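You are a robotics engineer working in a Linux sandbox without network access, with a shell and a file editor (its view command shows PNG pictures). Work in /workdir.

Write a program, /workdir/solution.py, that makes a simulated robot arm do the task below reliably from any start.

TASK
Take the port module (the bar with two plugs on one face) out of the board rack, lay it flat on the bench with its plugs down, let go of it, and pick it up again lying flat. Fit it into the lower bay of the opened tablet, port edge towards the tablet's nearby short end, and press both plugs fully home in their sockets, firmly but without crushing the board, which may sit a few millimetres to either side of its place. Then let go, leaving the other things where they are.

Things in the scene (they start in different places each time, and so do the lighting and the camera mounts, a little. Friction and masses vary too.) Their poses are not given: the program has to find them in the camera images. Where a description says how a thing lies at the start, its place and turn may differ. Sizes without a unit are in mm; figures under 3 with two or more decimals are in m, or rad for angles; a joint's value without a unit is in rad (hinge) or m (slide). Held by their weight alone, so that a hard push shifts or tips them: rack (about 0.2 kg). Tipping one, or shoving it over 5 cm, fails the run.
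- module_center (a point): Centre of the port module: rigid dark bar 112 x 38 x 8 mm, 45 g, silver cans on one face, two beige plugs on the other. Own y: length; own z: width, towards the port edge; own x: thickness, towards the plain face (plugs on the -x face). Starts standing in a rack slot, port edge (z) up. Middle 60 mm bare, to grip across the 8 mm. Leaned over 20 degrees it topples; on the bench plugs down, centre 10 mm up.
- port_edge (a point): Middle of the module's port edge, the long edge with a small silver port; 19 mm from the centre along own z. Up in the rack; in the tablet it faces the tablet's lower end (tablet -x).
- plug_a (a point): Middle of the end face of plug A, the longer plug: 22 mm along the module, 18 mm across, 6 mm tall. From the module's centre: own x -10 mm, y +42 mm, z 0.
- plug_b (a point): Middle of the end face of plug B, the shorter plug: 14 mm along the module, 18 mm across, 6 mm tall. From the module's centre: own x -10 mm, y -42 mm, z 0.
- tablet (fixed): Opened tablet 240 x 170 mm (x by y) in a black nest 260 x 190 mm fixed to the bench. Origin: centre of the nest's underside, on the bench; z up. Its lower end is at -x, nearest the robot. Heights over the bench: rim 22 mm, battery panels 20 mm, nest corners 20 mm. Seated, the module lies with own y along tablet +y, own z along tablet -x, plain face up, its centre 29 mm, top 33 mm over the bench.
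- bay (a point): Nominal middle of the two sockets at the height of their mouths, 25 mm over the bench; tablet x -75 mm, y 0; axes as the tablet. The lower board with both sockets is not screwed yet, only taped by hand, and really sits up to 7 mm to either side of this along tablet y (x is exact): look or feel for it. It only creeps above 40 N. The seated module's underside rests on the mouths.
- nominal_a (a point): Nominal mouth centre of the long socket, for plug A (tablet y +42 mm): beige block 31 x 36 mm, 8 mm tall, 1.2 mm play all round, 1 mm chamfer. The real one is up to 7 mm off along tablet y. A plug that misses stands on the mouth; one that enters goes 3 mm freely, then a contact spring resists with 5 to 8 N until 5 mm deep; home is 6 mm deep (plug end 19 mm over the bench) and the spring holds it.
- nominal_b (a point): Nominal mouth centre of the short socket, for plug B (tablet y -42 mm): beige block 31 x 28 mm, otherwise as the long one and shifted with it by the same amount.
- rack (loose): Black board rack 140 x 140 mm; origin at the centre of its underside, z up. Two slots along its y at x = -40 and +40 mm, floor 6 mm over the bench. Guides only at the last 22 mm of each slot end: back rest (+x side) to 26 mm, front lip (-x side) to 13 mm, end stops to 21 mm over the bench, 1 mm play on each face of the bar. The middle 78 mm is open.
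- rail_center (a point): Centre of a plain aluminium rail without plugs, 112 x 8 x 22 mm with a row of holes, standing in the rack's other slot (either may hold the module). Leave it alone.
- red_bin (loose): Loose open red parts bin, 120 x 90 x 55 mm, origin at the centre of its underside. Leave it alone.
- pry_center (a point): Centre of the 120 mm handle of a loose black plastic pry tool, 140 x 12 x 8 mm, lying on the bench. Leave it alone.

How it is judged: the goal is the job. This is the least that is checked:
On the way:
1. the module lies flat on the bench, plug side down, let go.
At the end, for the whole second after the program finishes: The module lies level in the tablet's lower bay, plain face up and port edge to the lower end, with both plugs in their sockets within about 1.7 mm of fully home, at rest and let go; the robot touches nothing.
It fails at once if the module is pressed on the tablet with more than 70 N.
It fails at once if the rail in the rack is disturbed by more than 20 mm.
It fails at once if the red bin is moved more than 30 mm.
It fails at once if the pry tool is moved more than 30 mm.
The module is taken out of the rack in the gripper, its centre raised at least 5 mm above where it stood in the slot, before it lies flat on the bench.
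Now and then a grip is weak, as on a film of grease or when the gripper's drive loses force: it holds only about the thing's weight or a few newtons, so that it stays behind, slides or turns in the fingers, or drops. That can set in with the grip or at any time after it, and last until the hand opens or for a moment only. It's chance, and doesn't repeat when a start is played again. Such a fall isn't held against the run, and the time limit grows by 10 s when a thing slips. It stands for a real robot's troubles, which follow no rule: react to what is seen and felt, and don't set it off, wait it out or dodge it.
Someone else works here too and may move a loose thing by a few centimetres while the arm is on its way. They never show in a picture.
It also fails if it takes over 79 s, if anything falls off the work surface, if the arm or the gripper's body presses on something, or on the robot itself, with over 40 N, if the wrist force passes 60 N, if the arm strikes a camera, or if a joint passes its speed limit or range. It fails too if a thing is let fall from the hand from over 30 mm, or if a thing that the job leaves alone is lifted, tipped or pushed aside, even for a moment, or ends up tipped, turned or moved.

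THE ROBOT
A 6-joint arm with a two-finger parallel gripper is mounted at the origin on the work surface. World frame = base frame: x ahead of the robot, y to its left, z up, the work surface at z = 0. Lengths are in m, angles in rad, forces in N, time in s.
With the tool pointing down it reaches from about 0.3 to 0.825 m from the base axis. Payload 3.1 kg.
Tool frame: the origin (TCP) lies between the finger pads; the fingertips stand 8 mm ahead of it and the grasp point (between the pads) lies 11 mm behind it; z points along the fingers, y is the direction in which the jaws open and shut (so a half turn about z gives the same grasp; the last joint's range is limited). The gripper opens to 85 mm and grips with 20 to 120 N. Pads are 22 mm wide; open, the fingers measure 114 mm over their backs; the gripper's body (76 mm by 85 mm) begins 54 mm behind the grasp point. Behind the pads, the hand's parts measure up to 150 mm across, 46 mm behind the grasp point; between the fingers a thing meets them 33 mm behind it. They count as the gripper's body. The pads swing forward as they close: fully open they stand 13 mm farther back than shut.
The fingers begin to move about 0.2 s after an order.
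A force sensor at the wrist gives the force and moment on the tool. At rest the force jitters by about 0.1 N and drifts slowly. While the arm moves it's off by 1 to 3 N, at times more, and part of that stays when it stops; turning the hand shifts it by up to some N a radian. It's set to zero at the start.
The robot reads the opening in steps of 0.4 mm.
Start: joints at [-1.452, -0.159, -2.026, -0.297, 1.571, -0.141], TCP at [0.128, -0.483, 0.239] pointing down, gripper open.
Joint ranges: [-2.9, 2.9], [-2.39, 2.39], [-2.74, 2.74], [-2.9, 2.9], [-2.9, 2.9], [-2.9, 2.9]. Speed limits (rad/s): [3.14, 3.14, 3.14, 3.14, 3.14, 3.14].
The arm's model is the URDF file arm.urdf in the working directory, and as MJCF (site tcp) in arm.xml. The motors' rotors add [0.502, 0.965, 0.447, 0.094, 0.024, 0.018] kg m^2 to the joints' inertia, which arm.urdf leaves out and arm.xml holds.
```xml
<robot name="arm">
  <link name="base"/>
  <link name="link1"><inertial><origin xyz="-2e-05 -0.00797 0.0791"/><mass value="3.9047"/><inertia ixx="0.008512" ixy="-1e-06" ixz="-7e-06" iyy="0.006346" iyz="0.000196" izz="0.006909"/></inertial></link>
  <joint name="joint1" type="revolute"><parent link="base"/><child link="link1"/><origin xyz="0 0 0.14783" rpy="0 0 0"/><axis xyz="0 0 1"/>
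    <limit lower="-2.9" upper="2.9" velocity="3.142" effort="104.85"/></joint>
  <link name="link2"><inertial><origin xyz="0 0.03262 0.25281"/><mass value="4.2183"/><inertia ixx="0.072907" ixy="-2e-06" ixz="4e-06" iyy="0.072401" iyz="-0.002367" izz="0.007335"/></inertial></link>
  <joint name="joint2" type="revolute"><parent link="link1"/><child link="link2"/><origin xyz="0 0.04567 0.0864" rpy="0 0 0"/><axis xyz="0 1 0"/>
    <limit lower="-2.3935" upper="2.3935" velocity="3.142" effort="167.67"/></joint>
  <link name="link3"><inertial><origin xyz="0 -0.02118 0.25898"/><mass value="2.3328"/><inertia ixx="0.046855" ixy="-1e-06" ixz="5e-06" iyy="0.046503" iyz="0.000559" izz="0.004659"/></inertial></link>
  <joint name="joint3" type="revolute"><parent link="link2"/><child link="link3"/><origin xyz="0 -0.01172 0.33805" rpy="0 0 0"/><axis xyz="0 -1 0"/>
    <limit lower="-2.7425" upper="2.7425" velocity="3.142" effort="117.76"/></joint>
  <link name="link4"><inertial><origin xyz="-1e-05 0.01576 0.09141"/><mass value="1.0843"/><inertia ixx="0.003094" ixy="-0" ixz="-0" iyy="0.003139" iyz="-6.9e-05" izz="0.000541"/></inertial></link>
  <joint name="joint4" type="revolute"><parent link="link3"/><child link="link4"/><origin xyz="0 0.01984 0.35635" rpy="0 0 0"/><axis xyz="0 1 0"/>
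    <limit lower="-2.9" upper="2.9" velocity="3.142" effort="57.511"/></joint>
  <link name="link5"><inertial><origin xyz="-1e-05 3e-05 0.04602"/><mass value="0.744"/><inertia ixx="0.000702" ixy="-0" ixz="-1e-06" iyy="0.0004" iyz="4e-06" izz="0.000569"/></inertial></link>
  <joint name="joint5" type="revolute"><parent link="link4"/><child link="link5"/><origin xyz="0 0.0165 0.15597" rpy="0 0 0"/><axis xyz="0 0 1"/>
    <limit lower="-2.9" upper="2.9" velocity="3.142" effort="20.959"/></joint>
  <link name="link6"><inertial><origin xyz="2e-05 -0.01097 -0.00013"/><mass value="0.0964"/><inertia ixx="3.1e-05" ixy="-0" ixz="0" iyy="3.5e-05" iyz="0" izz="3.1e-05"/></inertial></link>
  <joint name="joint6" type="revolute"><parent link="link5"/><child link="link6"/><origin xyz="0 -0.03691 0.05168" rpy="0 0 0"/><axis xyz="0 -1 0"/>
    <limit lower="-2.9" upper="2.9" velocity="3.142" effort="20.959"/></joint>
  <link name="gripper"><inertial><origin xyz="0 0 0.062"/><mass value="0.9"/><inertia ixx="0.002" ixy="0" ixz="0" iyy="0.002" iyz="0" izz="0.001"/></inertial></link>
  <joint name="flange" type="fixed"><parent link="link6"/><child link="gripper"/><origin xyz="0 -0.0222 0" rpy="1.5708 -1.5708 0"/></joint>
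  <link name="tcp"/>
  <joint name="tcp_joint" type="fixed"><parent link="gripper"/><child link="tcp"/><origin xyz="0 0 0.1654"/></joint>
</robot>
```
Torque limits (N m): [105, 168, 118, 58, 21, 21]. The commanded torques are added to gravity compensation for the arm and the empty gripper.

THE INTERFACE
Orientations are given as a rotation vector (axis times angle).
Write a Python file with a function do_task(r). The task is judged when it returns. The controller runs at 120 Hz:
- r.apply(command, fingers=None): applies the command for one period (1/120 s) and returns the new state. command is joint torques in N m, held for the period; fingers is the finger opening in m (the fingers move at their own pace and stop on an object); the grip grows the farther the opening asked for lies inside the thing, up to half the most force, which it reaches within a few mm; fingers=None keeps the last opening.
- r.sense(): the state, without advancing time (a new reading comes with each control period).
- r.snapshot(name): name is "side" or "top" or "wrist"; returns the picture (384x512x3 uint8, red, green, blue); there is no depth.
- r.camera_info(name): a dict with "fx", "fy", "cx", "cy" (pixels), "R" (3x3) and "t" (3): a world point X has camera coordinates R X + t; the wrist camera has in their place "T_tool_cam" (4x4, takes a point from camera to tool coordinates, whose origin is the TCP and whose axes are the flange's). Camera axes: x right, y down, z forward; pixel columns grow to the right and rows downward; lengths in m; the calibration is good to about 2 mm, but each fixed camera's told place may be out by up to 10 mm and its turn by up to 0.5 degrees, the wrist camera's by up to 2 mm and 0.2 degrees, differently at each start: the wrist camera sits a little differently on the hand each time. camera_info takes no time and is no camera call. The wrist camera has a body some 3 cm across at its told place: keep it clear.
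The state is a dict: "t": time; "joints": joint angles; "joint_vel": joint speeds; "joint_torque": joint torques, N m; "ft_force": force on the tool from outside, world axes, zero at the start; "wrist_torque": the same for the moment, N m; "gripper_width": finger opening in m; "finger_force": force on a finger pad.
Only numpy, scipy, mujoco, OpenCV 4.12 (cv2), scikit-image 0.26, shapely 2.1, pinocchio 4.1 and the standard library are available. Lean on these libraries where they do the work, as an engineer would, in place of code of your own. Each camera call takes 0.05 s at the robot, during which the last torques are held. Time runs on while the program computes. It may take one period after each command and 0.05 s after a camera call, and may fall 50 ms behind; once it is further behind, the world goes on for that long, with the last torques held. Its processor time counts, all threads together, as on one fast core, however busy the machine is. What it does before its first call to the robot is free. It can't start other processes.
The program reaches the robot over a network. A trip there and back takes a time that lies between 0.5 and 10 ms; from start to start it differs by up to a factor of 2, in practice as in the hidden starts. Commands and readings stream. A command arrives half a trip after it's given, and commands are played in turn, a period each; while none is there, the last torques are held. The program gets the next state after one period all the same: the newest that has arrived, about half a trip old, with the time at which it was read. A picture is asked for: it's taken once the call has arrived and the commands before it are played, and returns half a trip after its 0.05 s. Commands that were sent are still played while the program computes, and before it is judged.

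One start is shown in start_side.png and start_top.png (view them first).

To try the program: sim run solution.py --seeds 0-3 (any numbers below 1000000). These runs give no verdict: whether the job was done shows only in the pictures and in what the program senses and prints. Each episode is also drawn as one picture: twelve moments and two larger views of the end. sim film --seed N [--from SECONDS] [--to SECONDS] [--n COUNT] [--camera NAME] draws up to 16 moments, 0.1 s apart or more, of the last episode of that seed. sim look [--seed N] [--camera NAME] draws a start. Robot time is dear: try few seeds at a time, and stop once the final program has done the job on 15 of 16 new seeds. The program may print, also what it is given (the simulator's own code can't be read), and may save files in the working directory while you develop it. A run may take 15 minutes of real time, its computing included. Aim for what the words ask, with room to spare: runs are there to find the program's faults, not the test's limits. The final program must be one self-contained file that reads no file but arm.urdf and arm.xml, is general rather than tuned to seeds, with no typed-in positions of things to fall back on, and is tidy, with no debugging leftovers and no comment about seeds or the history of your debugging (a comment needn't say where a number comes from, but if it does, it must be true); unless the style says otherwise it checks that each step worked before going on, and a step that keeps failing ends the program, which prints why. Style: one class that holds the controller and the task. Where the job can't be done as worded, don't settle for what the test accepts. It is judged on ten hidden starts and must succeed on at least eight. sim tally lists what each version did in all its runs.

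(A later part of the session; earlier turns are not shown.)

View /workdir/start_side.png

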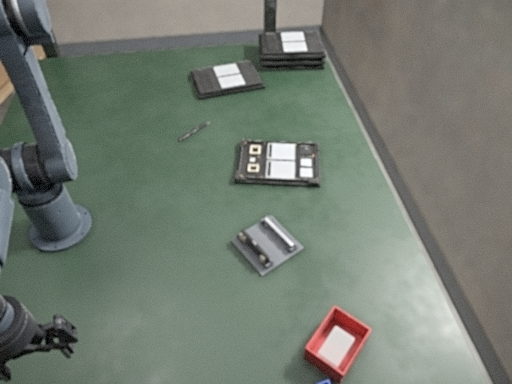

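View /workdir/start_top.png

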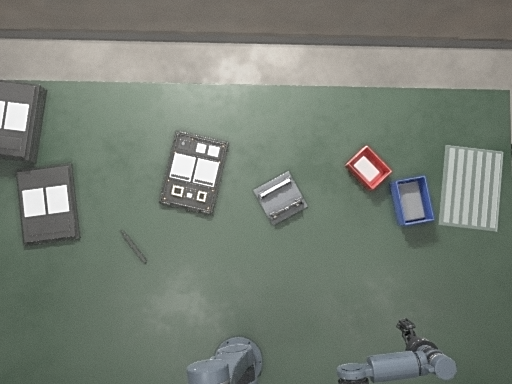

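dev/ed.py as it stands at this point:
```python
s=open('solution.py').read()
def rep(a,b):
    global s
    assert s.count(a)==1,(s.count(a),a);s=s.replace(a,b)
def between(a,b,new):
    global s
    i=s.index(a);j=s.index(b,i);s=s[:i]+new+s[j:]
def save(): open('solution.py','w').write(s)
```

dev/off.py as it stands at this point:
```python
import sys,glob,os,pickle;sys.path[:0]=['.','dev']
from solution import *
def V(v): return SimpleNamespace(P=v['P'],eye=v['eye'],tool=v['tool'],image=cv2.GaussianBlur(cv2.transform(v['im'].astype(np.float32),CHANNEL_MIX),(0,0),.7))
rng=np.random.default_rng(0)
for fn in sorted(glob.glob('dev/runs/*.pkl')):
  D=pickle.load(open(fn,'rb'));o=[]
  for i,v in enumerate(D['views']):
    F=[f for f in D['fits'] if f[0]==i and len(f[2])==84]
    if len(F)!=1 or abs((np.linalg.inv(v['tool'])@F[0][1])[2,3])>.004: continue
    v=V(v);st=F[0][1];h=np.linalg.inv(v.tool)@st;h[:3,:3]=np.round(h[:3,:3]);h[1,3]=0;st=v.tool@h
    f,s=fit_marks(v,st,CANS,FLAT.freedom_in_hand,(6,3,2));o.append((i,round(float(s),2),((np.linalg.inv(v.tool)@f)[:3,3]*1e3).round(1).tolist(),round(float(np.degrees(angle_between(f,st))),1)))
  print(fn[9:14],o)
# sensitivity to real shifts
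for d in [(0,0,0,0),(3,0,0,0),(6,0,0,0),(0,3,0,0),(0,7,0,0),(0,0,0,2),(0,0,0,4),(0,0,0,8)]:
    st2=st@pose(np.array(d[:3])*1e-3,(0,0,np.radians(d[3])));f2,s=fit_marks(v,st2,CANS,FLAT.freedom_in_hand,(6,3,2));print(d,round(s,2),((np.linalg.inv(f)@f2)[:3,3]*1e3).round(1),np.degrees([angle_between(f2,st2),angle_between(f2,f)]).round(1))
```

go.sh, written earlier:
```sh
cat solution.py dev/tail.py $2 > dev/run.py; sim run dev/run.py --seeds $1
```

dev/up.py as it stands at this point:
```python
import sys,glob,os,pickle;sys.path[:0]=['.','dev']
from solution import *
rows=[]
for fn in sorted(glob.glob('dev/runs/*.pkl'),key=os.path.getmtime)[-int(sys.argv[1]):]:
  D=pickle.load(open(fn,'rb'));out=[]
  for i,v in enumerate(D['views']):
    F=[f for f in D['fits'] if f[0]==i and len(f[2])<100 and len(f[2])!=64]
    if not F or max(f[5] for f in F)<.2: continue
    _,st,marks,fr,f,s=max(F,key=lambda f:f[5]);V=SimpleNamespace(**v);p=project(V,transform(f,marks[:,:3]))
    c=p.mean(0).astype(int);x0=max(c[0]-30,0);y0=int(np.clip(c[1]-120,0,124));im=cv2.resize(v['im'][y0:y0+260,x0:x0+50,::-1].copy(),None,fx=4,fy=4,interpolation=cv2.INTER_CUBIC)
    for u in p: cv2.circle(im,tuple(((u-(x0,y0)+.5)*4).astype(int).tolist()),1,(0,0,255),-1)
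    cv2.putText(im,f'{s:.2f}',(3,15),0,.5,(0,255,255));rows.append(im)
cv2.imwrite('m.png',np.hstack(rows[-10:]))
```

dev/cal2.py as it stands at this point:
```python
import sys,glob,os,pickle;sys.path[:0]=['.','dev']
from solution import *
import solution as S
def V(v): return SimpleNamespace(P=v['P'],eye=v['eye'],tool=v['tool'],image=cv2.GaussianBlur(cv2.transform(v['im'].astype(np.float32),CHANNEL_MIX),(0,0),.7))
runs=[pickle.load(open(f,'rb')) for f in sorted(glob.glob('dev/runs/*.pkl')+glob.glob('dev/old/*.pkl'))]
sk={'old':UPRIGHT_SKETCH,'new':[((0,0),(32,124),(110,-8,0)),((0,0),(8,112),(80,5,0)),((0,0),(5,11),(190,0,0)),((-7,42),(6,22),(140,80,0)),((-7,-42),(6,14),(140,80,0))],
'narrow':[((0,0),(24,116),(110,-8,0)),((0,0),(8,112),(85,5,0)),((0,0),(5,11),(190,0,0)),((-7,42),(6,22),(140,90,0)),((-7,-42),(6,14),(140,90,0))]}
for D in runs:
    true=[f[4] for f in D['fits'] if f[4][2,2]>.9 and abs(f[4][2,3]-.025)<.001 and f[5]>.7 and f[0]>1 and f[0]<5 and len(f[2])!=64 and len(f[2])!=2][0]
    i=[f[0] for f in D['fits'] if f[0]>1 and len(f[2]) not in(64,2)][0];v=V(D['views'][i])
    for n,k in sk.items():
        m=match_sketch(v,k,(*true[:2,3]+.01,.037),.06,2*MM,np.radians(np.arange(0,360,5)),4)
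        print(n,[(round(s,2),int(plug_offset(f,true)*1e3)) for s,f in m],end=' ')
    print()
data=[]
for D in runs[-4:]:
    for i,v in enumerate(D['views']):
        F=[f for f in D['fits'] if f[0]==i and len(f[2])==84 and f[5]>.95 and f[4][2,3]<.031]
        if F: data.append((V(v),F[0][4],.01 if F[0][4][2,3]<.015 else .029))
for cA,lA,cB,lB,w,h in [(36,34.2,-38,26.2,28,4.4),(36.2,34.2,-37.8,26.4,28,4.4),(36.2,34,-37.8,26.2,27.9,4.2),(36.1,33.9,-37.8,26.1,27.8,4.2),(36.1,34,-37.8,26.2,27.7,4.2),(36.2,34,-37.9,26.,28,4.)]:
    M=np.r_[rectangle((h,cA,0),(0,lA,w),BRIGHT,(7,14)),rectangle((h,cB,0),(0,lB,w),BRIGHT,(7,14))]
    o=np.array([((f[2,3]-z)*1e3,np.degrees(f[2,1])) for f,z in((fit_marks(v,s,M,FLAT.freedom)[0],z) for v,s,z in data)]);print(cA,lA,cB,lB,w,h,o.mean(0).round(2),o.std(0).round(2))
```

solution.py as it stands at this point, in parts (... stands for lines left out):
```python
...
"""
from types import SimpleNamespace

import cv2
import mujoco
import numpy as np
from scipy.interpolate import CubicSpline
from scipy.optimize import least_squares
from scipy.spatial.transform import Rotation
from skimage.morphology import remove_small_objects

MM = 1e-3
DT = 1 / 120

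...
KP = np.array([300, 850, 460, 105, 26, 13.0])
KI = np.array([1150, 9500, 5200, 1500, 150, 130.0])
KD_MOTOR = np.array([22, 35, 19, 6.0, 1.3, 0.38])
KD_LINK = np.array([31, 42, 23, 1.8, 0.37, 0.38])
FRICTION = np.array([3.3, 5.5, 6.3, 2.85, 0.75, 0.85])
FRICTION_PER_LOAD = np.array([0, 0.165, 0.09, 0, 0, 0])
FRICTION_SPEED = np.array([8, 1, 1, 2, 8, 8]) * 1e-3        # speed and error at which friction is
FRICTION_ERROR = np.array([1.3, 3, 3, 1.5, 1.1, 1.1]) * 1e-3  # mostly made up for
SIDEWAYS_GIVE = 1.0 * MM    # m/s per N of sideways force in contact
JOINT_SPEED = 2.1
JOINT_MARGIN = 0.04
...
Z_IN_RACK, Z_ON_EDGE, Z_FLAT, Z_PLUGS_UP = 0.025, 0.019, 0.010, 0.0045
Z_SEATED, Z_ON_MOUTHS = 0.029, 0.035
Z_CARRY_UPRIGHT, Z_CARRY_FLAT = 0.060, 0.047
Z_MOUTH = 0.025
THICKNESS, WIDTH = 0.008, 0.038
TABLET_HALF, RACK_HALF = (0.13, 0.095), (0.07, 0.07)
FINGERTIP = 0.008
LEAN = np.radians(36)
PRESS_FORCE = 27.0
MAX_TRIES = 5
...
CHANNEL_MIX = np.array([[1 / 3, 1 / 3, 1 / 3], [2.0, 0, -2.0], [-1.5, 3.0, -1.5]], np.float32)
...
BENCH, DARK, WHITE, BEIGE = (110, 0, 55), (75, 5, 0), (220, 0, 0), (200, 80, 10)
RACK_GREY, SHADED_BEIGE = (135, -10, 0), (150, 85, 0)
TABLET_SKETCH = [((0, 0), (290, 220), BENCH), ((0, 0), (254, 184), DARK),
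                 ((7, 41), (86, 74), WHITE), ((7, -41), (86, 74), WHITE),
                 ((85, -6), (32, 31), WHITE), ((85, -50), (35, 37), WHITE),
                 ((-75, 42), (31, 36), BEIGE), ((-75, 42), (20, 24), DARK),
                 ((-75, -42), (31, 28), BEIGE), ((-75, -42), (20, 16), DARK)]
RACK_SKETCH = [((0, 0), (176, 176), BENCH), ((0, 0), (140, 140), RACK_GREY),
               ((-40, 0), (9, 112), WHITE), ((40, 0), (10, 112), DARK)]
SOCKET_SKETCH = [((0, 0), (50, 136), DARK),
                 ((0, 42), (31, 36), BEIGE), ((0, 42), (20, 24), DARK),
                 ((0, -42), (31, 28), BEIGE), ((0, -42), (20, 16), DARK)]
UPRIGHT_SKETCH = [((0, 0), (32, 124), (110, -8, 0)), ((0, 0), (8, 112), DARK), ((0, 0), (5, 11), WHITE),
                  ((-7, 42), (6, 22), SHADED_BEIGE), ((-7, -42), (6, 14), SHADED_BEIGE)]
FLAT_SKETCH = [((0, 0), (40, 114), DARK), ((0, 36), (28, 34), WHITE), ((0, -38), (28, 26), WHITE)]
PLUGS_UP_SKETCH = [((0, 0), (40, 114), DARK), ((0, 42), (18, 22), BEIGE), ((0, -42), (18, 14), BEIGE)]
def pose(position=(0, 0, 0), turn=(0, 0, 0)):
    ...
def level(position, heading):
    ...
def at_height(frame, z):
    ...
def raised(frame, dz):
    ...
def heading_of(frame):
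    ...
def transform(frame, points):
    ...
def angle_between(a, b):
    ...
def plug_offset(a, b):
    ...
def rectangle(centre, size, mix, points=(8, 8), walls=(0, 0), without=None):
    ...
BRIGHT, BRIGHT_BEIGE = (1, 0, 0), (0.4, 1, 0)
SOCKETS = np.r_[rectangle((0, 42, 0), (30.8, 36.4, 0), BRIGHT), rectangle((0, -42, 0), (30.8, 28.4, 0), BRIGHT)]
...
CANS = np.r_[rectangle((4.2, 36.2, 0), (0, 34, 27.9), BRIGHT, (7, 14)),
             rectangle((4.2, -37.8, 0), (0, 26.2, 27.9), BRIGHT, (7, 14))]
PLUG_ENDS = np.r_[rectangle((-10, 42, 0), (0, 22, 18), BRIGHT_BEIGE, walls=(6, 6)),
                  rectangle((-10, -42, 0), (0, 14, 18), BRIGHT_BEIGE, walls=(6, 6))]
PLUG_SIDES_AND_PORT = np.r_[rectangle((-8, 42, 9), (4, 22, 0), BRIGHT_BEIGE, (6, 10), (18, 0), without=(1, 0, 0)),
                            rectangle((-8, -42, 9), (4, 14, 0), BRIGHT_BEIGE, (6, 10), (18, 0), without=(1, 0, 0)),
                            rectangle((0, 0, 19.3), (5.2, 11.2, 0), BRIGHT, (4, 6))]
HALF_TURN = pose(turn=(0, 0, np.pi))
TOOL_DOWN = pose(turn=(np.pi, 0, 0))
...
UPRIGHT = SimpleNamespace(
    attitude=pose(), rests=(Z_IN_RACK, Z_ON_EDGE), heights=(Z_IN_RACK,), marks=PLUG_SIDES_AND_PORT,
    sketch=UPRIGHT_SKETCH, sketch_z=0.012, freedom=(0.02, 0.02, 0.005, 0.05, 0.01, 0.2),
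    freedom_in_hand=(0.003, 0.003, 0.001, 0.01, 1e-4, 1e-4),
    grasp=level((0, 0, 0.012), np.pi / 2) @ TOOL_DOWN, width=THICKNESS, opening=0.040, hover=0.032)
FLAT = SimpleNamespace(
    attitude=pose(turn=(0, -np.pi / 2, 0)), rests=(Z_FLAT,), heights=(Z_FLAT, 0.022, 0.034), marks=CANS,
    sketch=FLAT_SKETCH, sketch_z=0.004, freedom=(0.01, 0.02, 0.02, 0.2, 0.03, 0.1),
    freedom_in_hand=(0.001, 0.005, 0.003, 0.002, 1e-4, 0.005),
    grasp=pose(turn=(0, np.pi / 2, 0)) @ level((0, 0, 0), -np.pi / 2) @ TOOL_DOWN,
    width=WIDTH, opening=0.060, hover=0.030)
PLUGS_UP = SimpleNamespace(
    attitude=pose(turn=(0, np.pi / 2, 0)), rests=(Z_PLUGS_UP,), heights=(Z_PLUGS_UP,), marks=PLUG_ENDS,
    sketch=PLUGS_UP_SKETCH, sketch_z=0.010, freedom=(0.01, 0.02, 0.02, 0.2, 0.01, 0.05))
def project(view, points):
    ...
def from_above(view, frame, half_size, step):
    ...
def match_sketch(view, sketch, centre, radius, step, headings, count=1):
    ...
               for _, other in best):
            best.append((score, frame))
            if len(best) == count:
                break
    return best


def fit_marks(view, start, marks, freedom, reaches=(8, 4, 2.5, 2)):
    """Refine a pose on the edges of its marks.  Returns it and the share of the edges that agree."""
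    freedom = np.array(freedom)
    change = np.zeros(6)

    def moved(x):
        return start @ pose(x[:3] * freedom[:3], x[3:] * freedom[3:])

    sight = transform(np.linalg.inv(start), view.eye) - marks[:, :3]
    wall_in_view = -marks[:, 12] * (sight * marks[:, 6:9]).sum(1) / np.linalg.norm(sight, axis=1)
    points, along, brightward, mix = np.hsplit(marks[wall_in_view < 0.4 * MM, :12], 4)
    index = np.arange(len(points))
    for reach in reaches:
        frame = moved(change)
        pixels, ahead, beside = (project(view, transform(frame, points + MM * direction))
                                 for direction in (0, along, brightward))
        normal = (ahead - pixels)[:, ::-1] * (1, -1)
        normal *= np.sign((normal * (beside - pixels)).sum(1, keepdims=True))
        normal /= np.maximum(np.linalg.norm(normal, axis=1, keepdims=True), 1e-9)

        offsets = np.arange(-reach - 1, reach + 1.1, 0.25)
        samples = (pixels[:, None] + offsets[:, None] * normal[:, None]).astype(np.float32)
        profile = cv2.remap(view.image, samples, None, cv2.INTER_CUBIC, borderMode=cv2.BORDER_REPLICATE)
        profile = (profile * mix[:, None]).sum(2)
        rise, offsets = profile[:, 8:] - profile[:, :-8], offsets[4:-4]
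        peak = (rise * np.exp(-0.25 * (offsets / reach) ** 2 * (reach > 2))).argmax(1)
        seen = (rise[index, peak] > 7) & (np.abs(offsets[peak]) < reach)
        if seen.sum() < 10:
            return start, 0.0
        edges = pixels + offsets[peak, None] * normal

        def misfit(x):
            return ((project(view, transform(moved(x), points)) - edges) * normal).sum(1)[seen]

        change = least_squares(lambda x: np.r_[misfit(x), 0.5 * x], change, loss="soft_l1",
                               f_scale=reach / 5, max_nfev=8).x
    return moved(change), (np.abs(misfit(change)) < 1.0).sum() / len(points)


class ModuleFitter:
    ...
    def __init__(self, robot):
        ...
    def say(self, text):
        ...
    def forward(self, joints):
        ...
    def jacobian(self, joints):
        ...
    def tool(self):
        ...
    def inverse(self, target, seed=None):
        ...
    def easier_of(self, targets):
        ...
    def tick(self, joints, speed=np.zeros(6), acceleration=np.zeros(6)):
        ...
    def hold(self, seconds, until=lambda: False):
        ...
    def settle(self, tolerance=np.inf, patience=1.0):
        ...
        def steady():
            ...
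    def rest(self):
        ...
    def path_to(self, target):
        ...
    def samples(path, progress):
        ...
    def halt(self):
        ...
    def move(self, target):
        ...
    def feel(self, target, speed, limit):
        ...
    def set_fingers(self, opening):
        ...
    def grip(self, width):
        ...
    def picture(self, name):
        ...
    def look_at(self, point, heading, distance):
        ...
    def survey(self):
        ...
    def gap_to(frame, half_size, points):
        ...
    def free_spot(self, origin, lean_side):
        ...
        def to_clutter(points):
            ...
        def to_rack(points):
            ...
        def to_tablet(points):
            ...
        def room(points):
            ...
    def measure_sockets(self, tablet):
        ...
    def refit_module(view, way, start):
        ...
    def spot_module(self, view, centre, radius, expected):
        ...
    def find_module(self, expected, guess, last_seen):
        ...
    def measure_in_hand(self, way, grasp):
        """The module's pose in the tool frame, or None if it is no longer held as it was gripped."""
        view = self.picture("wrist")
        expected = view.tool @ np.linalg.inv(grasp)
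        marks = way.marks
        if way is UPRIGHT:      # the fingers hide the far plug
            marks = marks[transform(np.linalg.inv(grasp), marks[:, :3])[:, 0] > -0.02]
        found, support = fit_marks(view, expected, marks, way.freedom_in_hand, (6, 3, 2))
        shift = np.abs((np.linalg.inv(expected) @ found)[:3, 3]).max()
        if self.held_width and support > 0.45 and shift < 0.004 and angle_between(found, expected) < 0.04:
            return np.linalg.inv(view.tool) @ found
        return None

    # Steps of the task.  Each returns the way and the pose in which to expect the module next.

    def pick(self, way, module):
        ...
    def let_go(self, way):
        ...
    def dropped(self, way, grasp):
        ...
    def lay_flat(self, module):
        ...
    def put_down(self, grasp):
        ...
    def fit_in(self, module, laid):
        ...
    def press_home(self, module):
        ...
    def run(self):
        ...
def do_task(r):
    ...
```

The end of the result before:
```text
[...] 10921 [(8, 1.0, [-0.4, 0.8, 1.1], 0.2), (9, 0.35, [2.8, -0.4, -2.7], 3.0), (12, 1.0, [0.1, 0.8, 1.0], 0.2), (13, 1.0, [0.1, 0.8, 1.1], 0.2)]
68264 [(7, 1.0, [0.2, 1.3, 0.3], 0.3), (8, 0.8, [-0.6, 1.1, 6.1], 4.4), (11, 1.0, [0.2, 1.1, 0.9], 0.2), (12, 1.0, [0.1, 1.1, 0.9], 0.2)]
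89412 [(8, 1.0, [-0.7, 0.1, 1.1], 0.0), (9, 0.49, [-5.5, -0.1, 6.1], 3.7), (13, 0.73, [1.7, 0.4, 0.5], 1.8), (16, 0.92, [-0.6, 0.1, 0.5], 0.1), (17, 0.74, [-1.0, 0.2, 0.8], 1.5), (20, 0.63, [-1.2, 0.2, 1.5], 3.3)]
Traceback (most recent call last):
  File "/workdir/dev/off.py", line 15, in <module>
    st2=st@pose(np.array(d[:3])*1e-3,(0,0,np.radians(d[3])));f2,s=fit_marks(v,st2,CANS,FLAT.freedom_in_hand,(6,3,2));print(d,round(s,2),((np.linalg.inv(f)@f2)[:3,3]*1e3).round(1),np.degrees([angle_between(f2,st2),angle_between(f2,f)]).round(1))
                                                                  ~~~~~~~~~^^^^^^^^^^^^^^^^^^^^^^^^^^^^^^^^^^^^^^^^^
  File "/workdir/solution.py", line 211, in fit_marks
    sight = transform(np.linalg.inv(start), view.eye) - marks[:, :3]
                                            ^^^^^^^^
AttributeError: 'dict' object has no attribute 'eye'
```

```bash
cd /workdir; cat > dev/edit5.py <<'E'
from ed import *
rep('''        peak = (rise * np.exp(-0.25 * (offsets / reach) ** 2 * (reach > 2))).argmax(1)
''','''        # Of the clear edges the nearest is taken, as glare can make the right one faint.
        crests = np.minimum(rise, 24) * (rise == maximum_filter1d(rise, 7, axis=1))
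        peak = (crests * np.exp(-(offsets / reach) ** 2)).argmax(1)
''')
rep('from scipy.optimize','from scipy.ndimage import maximum_filter1d\nfrom scipy.optimize')
save()
E
PYTHONPATH=dev python dev/edit5.py; sed -i 's/^# sens.*/v=V(D["views"][8]);st=[f for f in D["fits"] if f[0]==8][0][4];f=st/' dev/off.py; cat >> dev/off.py <<'E'
T=[]
for fn,i in(('89412',20),('89412',17),('10231',12)):
    D=pickle.load(open(glob.glob(f'dev/runs/{fn}*')[0],'rb'));v=V(D['views'][i]);st=[f for f in D['fits'] if f[0]==i][0][1];h=np.linalg.inv(v.tool)@st;h[:3,:3]=np.round(h[:3,:3]);h[1,3]=0
    f,s=fit_marks(v,v.tool@h,CANS,FLAT.freedom_in_hand,(6,3,2));im=cv2.resize(D['views'][i]['im'][140:,200:350,::-1].copy(),None,fx=4,fy=4,interpolation=cv2.INTER_CUBIC)
    for u in project(v,transform(f,CANS[:,:3])): cv2.circle(im,tuple(((u-(200,140)+.5)*4).astype(int).tolist()),2,(0,0,255),-1)
    T.append(im)
cv2.imwrite('m.png',np.hstack(T))
E
python dev/off.py
```

View /workdir/m.png

```text
00350 [(7, 1.0, [-0.3, 1.5, 1.0], 0.1), (8, 0.37, [0.7, 0.3, 2.5], 0.2), (11, 1.0, [-1.3, 1.3, 2.9], 0.4), (12, 1.0, [-1.3, 1.3, 2.8], 0.4)]
10231 [(7, 1.0, [0.1, 0.8, 0.4], 0.1), (8, 0.57, [-3.1, 0.8, 5.9], 2.1), (11, 0.69, [-0.7, 0.8, 2.2], 0.1), (12, 0.65, [-0.6, 0.9, 2.0], 0.1), (15, 1.0, [0.2, 0.8, 0.3], 0.2), (16, 0.96, [0.3, 0.8, 0.3], 0.1)]
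10748 [(9, 1.0, [0.8, 1.9, 0.9], 0.2), (10, 1.0, [0.8, 1.9, 0.9], 0.3)]
10921 [(8, 1.0, [-0.4, 0.7, 1.1], 0.2), (9, 0.37, [2.5, -0.5, -2.3], 3.3), (12, 1.0, [0.1, 0.8, 1.1], 0.2), (13, 1.0, [0.1, 0.8, 1.1], 0.3)]
68264 [(7, 1.0, [0.2, 1.3, 0.4], 0.3), (8, 0.81, [-0.6, 1.1, 6.2], 4.4), (11, 1.0, [0.2, 1.1, 0.9], 0.2), (12, 1.0, [0.2, 1.1, 0.9], 0.2)]
89412 [(8, 1.0, [-0.7, 0.2, 1.0], 0.1), (9, 0.49, [-5.5, 0.0, 6.2], 3.7), (13, 0.69, [1.6, 0.3, 0.6], 1.4), (16, 0.92, [-0.6, 0.1, 0.5], 0.1), (17, 0.82, [-0.6, 0.1, 0.8], 0.2), (20, 0.86, [-0.5, 0.1, 1.2], 1.4)]
(0, 0, 0, 0) 1.0 [-0.  0.  0.] [0.1 0.1]
(3, 0, 0, 0) 1.0 [0.1 0.1 0. ] [0. 0.]
(6, 0, 0, 0) 0.4 [7.2 1.6 1.1] [0.3 0.3]
(0, 3, 0, 0) 0.61 [3.3 3.4 0.2] [0.3 0.3]
(0, 7, 0, 0) 0.35 [0.2 8.1 0. ] [0.1 0.1]
(0, 0, 0, 2) 1.0 [-0.1 -0.1 -0. ] [1.9 0.1]
(0, 0, 0, 4) 0.68 [ 0.7 -0.9  0. ] [0.7 4.7]
(0, 0, 0, 8) 0.57 [-1.2  1.1  0.2] [0.6 8.6]
```

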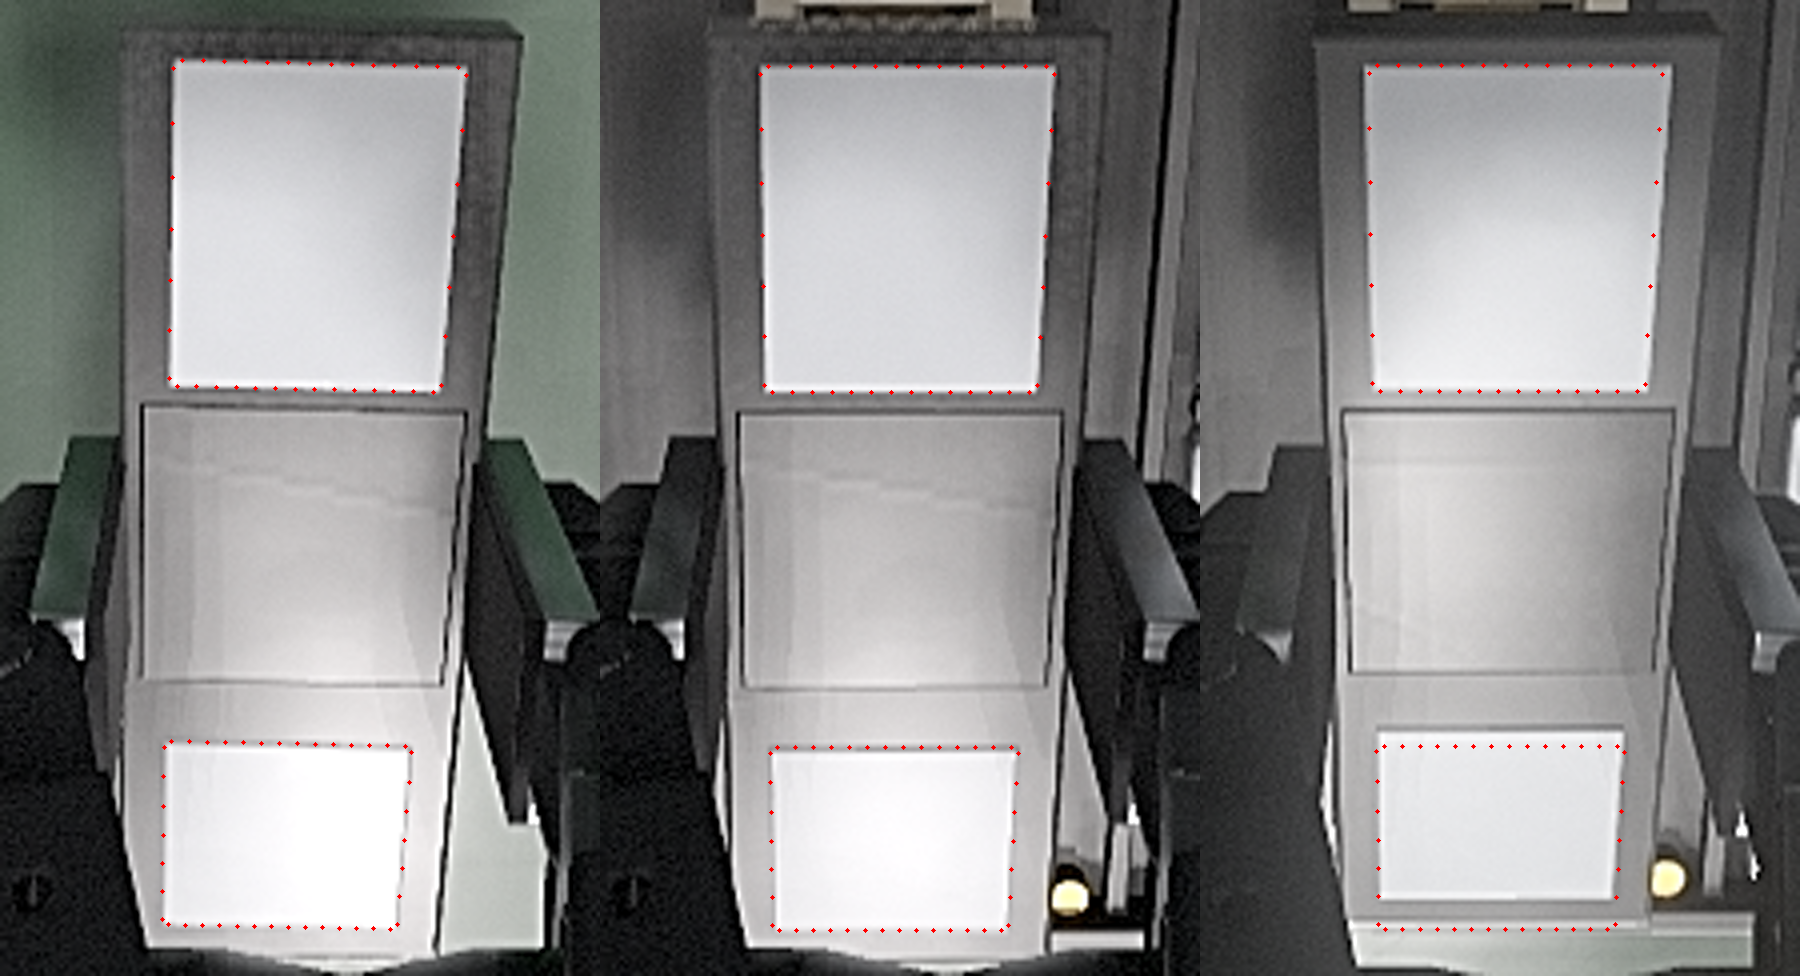

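```bash
cd /workdir; cat > dev/edit6.py <<'E'
from ed import *
rep('''way.freedom_in_hand, (6, 3, 2))
''','''way.freedom_in_hand, (6, 3, 2))
        if way is FLAT and support < 0.9:      # glare, or the module has slid or turned: see which fits better
            others = [fit_marks(view, expected @ pose((0, slide * MM, 0), (0, 0, turn)), marks,
                                way.freedom_in_hand, (4, 2))
                      for slide in (-6, -3, 0, 3, 6) for turn in (-0.14, -0.07, 0, 0.07, 0.14)]
            other, other_support = max(others, key=lambda fit: fit[1])
            if other_support > support + 0.1:
                found, support = other, other_support
''')
save()
E
PYTHONPATH=dev python dev/edit6.py
cat > dev/off2.py <<'E'
import sys,glob,os,pickle,time;sys.path[:0]=['.','dev']
from solution import *
def V(v): return SimpleNamespace(P=v['P'],eye=v['eye'],tool=v['tool'],image=cv2.GaussianBlur(cv2.transform(v['im'].astype(np.float32),CHANNEL_MIX),(0,0),.7))
m=ModuleFitter.__new__(ModuleFitter);rng=np.random.default_rng(0);cv2.setNumThreads(1)
for fn in sorted(glob.glob('dev/runs/*.pkl')+glob.glob('dev/old/*.pkl')):
  D=pickle.load(open(fn,'rb'));o=[]
  for i,v in enumerate(D['views']):
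    F=[f for f in D['fits'] if f[0]==i]
    if i==1:
        f,s=fit_marks(V(v),F[0][1],SOCKETS,(0.02, 0.02, 0.01, 1e-4, 1e-4, 0.2));o.append(f'S{s:.2f}/{np.linalg.norm((f-F[0][4])[:2,3])*1e3:.1f}')
    if not F or len(F[0][2])==64 or (len(F[0][2])==2 and F[0][2][0][0][0]==0): continue
    b=max(F,key=lambda f:f[5]);t=b[4]
    if b[5]<.7 or (np.linalg.inv(v['tool'])@t)[2,3]<.06: continue
    way=UPRIGHT if t[2,2]>.8 else FLAT;v=V(v)
    r=m.spot_module(v,t[:3,3]+np.r_[rng.normal(size=2)*.015,0],.06,[way,FLAT,UPRIGHT][i%3])
    if r is None: o.append('NONE');continue
    s=fit_marks(v,r[1],r[0].marks,[1e-6]*6,(2,))[1]
    o.append(f"{'UF'[way is FLAT]}{'' if r[0] is way else '!!'}{s:.2f}/{plug_offset(r[1],t)*1e3:.1f}/z{r[1][2,3]*1e3:.1f}")
  print(fn[-15:],*o)
E
OMP_NUM_THREADS=1 python dev/off2.py
```

```text
08814_18778.pkl S1.00/0.0 U0.88/0.1/z18.9 F1.00/0.1/z10.0 F1.00/0.0/z28.8 F1.00/0.1/z29.2
09925_18746.pkl S1.00/0.0 F1.00/0.3/z10.0 F1.00/0.1/z28.9 F1.00/0.0/z28.9
10748_18743.pkl S1.00/0.0 F1.00/0.1/z16.3 F1.00/0.0/z16.3 F1.00/0.0/z16.2 F1.00/0.0/z16.2 F1.00/0.0/z16.1
63534_18489.pkl S1.00/0.0 U1.00/0.0/z25.0 F1.00/0.2/z10.0 F1.00/0.0/z29.1 F1.00/0.0/z29.2
71006_18487.pkl S1.00/0.0 U1.00/0.1/z25.0 F1.00/0.1/z10.0 F1.00/0.1/z29.4 F1.00/0.1/z29.1
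73550_18742.pkl S1.00/0.0 F1.00/0.0/z10.0 F1.00/0.1/z29.1 F0.81/1.4/z33.0
78547_18097.pkl S1.00/0.1 U1.00/0.3/z25.0 F1.00/0.8/z10.0 F1.00/0.6/z28.7 F1.00/0.6/z28.7
78547_18147.pkl S1.00/0.0 U0.98/0.6/z25.0 F1.00/0.7/z10.0 F1.00/0.6/z28.6 F1.00/0.6/z28.7
78547_18150.pkl S1.00/0.0 U1.00/0.5/z25.0 F1.00/0.2/z10.0 F1.00/0.1/z28.7 F1.00/0.1/z28.5
78547_18160.pkl S1.00/0.1 U1.00/0.3/z25.0 F1.00/0.8/z10.0 F1.00/0.6/z34.7 F1.00/0.6/z28.5 F1.00/0.7/z28.9
78751_18770.pkl S1.00/0.0 F1.00/0.0/z10.0 F1.00/0.0/z29.0 F1.00/0.0/z29.2
91046_18494.pkl S1.00/0.0 U1.00/1.2/z25.0 F1.00/0.1/z10.0 F1.00/0.1/z28.7 F1.00/0.1/z29.0
92683_18751.pkl S1.00/0.0 U1.00/0.1/z19.0 F1.00/0.0/z10.0 F1.00/0.0/z29.3 F1.00/0.1/z29.1
99511_18508.pkl S1.00/0.0 U1.00/0.2/z25.0 F1.00/0.1/z10.0 F1.00/0.1/z10.0 F1.00/0.1/z29.0 F1.00/0.0/z28.6
00350_18919.pkl S1.00/0.0 F1.00/0.0/z10.0 F1.00/0.1/z28.7 F1.00/0.1/z28.7
10231_18924.pkl S1.00/0.0 F1.00/0.1/z10.0 F1.00/0.1/z10.0 F1.00/0.0/z29.4 F1.00/0.1/z29.2
10748_18881.pkl S1.00/0.0 F0.83/4.0/z25.9 F1.00/0.1/z10.0 F1.00/0.0/z28.8 F1.00/0.0/z29.4
10921_18919.pkl S1.00/0.0 F1.00/0.1/z10.0 F1.00/0.1/z28.5 F1.00/0.1/z29.0
68264_18955.pkl S1.00/0.0 F1.00/0.1/z10.0 F1.00/0.0/z28.8 F1.00/0.1/z29.1
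89412_18956.pkl S1.00/0.0 F1.00/0.1/z10.0 F1.00/0.1/z10.0 F1.00/0.1/z10.0 F1.00/0.1/z10.0
```

```bash
cd /workdir; cat > dev/edit7.py <<'E'
from ed import *
between('        # Of the clear edges','        seen = ','''        if reach > 6:
            merit = rise * np.exp(-0.25 * (offsets / reach) ** 2)
        else:       # close to the answer the nearest clear edge counts, as glare can make it faint
            crest = rise == maximum_filter1d(rise, 7, axis=1)
            merit = crest * np.minimum(rise, 24) * np.exp(-(offsets / reach) ** 2)
        peak = merit.argmax(1)
''')
rep('reaches=(8, 4, 2.5, 2)','reaches=(8, 7, 3, 2)')
save()
E
PYTHONPATH=dev python dev/edit7.py; sed -i 's/len(F\[0\]\[2\])==64 or/(len(F[0][2])==64 and F[0][2][-1][2]==0) or/' dev/off2.py; OMP_NUM_THREADS=1 python dev/off2.py;  mv dev/runs/* dev/old; bash dev/go.sh 15-16 dev/h2.py; bash dev/go.sh 19 dev/h2.py
```

```text
08814_18778.pkl S1.00/0.0 U1.00/0.2/z25.0 U0.88/0.0/z18.8 F1.00/0.1/z10.0 F1.00/0.0/z28.8 F1.00/0.0/z29.1
09925_18746.pkl S1.00/0.0 U0.98/0.3/z25.0 F1.00/0.3/z10.0 F1.00/0.1/z28.9 F1.00/0.1/z28.8
10748_18743.pkl S1.00/0.0 U1.00/0.1/z25.0 F1.00/0.0/z16.2 F1.00/0.0/z16.2 F1.00/0.0/z16.0 F1.00/0.0/z16.2 F1.00/0.0/z16.1
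63534_18489.pkl S1.00/0.0 U1.00/0.0/z25.0 F1.00/0.1/z10.0 F1.00/0.1/z29.2 F1.00/0.0/z29.3
71006_18487.pkl S1.00/0.0 U1.00/0.1/z25.0 F1.00/0.1/z10.0 F1.00/0.1/z29.4 F1.00/0.1/z29.1
73550_18742.pkl S1.00/0.0 U1.00/0.1/z25.0 F1.00/0.0/z10.0 F1.00/0.0/z29.1 F1.00/0.1/z29.1
78547_18097.pkl S1.00/0.1 U1.00/0.3/z25.0 F1.00/0.8/z10.0 F1.00/0.7/z28.7 F1.00/0.6/z28.7
78547_18147.pkl S1.00/0.0 U1.00/0.6/z25.0 F1.00/0.7/z10.0 F1.00/0.7/z28.8 F1.00/0.6/z28.6
78547_18150.pkl S1.00/0.0 U1.00/0.5/z25.0 F1.00/0.2/z10.0 F1.00/0.1/z28.4 F1.00/0.1/z28.5
78547_18160.pkl S1.00/0.1 U1.00/0.4/z25.0 F1.00/0.8/z10.0 F1.00/0.6/z34.7 F1.00/0.6/z28.6 F1.00/0.6/z28.8
78751_18770.pkl S1.00/0.0 U1.00/0.3/z25.0 F1.00/0.0/z10.0 F1.00/0.0/z29.0 F1.00/0.0/z29.2
91046_18494.pkl S1.00/0.0 U1.00/1.2/z25.0 F1.00/0.1/z10.0 F1.00/0.1/z28.6 F1.00/0.1/z28.6
92683_18751.pkl S1.00/0.0 U1.00/0.2/z25.0 U1.00/0.1/z19.0 F1.00/0.0/z10.0 F1.00/0.0/z29.4 F1.00/0.1/z29.4
99511_18508.pkl S1.00/0.0 U1.00/0.2/z25.0 F1.00/0.1/z10.0 F1.00/0.1/z10.0 F1.00/0.0/z29.0 F1.00/0.1/z28.6
00350_18919.pkl S1.00/0.0 U1.00/0.1/z25.0 F1.00/0.0/z10.0 F1.00/0.0/z28.8 F1.00/0.1/z28.7
10231_18924.pkl S1.00/0.0 U1.00/0.1/z25.0 F1.00/0.1/z10.0 F1.00/0.1/z10.0 F1.00/0.0/z29.4 F1.00/0.1/z29.3
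10748_18881.pkl S1.00/0.0 U1.00/0.1/z25.0 F1.00/0.1/z16.2 F1.00/0.2/z10.0 F1.00/0.0/z28.8 F1.00/0.0/z29.3
10921_18919.pkl S1.00/0.0 U1.00/0.4/z25.0 F1.00/0.1/z10.0 F1.00/0.1/z28.6 F1.00/0.1/z29.0
68264_18955.pkl S1.00/0.0 U0.90/0.3/z25.0 F1.00/0.1/z10.0 F1.00/0.0/z28.8 F1.00/0.0/z29.0
89412_18956.pkl S1.00/0.0 U1.00/0.4/z25.0 F1.00/0.1/z10.0 F1.00/0.1/z10.0 F1.00/0.1/z10.0 F1.00/0.1/z10.0
seed 15: ran (41.68 s, 1.5 s of it while the program computed)
  peaks (forces smoothed over 0.04 s; joint_speed as a share of its limit): {'wrist_N': 27.11, 'joint_speed': 0.63}
  printed:
    drop plan (2, 2.5)
      4.0 s  sockets at [0.4409 0.1353]
     13.2 s  laid the module down
     19.0 s  TEST DROP at [0.441 0.136 0.048]
     20.7 s  the plugs stand on the mouths
     21.3 s  the module has shifted in the fingers
     34.9 s  plugs pushed in, -0.2 mm short of home
     39.4 s  pressed, -0.2 mm short of home
     40.1 s  the module is seated
    tag 05091_19201
seed 16: ran (32.37 s, 1.5 s of it while the program computed)
  peaks (forces smoothed over 0.04 s; joint_speed as a share of its limit): {'wrist_N': 27.55, 'joint_speed': 0.64}
  printed:
    drop plan (2, 2.1)
      3.6 s  sockets at [0.4078 0.1896]
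     12.9 s  laid the module down
     18.3 s  TEST DROP at [0.413 0.149 0.047]
     18.9 s  the module slipped out of the hand
     25.7 s  plugs pushed in, 0.0 mm short of home
     30.1 s  pressed, -0.2 mm short of home
     30.8 s  the module is seated
    tag 10231_19191
seed 15 drawn, picture: /workdir/pics/film_29_15.png
seed 16 drawn, picture: /workdir/pics/film_29_16.png
2 run
seed 19: ran (34.02 s, 2.04 s of it while the program computed)
  peaks (forces smoothed over 0.04 s; joint_speed as a share of its limit): {'wrist_N': 26.45, 'joint_speed': 0.67}
  printed:
    drop plan (2, 2.1)
      3.5 s  sockets at [0.5834 0.211 ]
     13.2 s  laid the module down
     18.6 s  TEST DROP at [0.569 0.155 0.048]
     19.3 s  the module slipped out of the hand
     27.1 s  plugs pushed in, 0.1 mm short of home
     31.8 s  pressed, -0.2 mm short of home
     32.5 s  the module is seated
    tag 89412_19242
seed 19 drawn, picture: /workdir/pics/film_30_19.png
1 run
```

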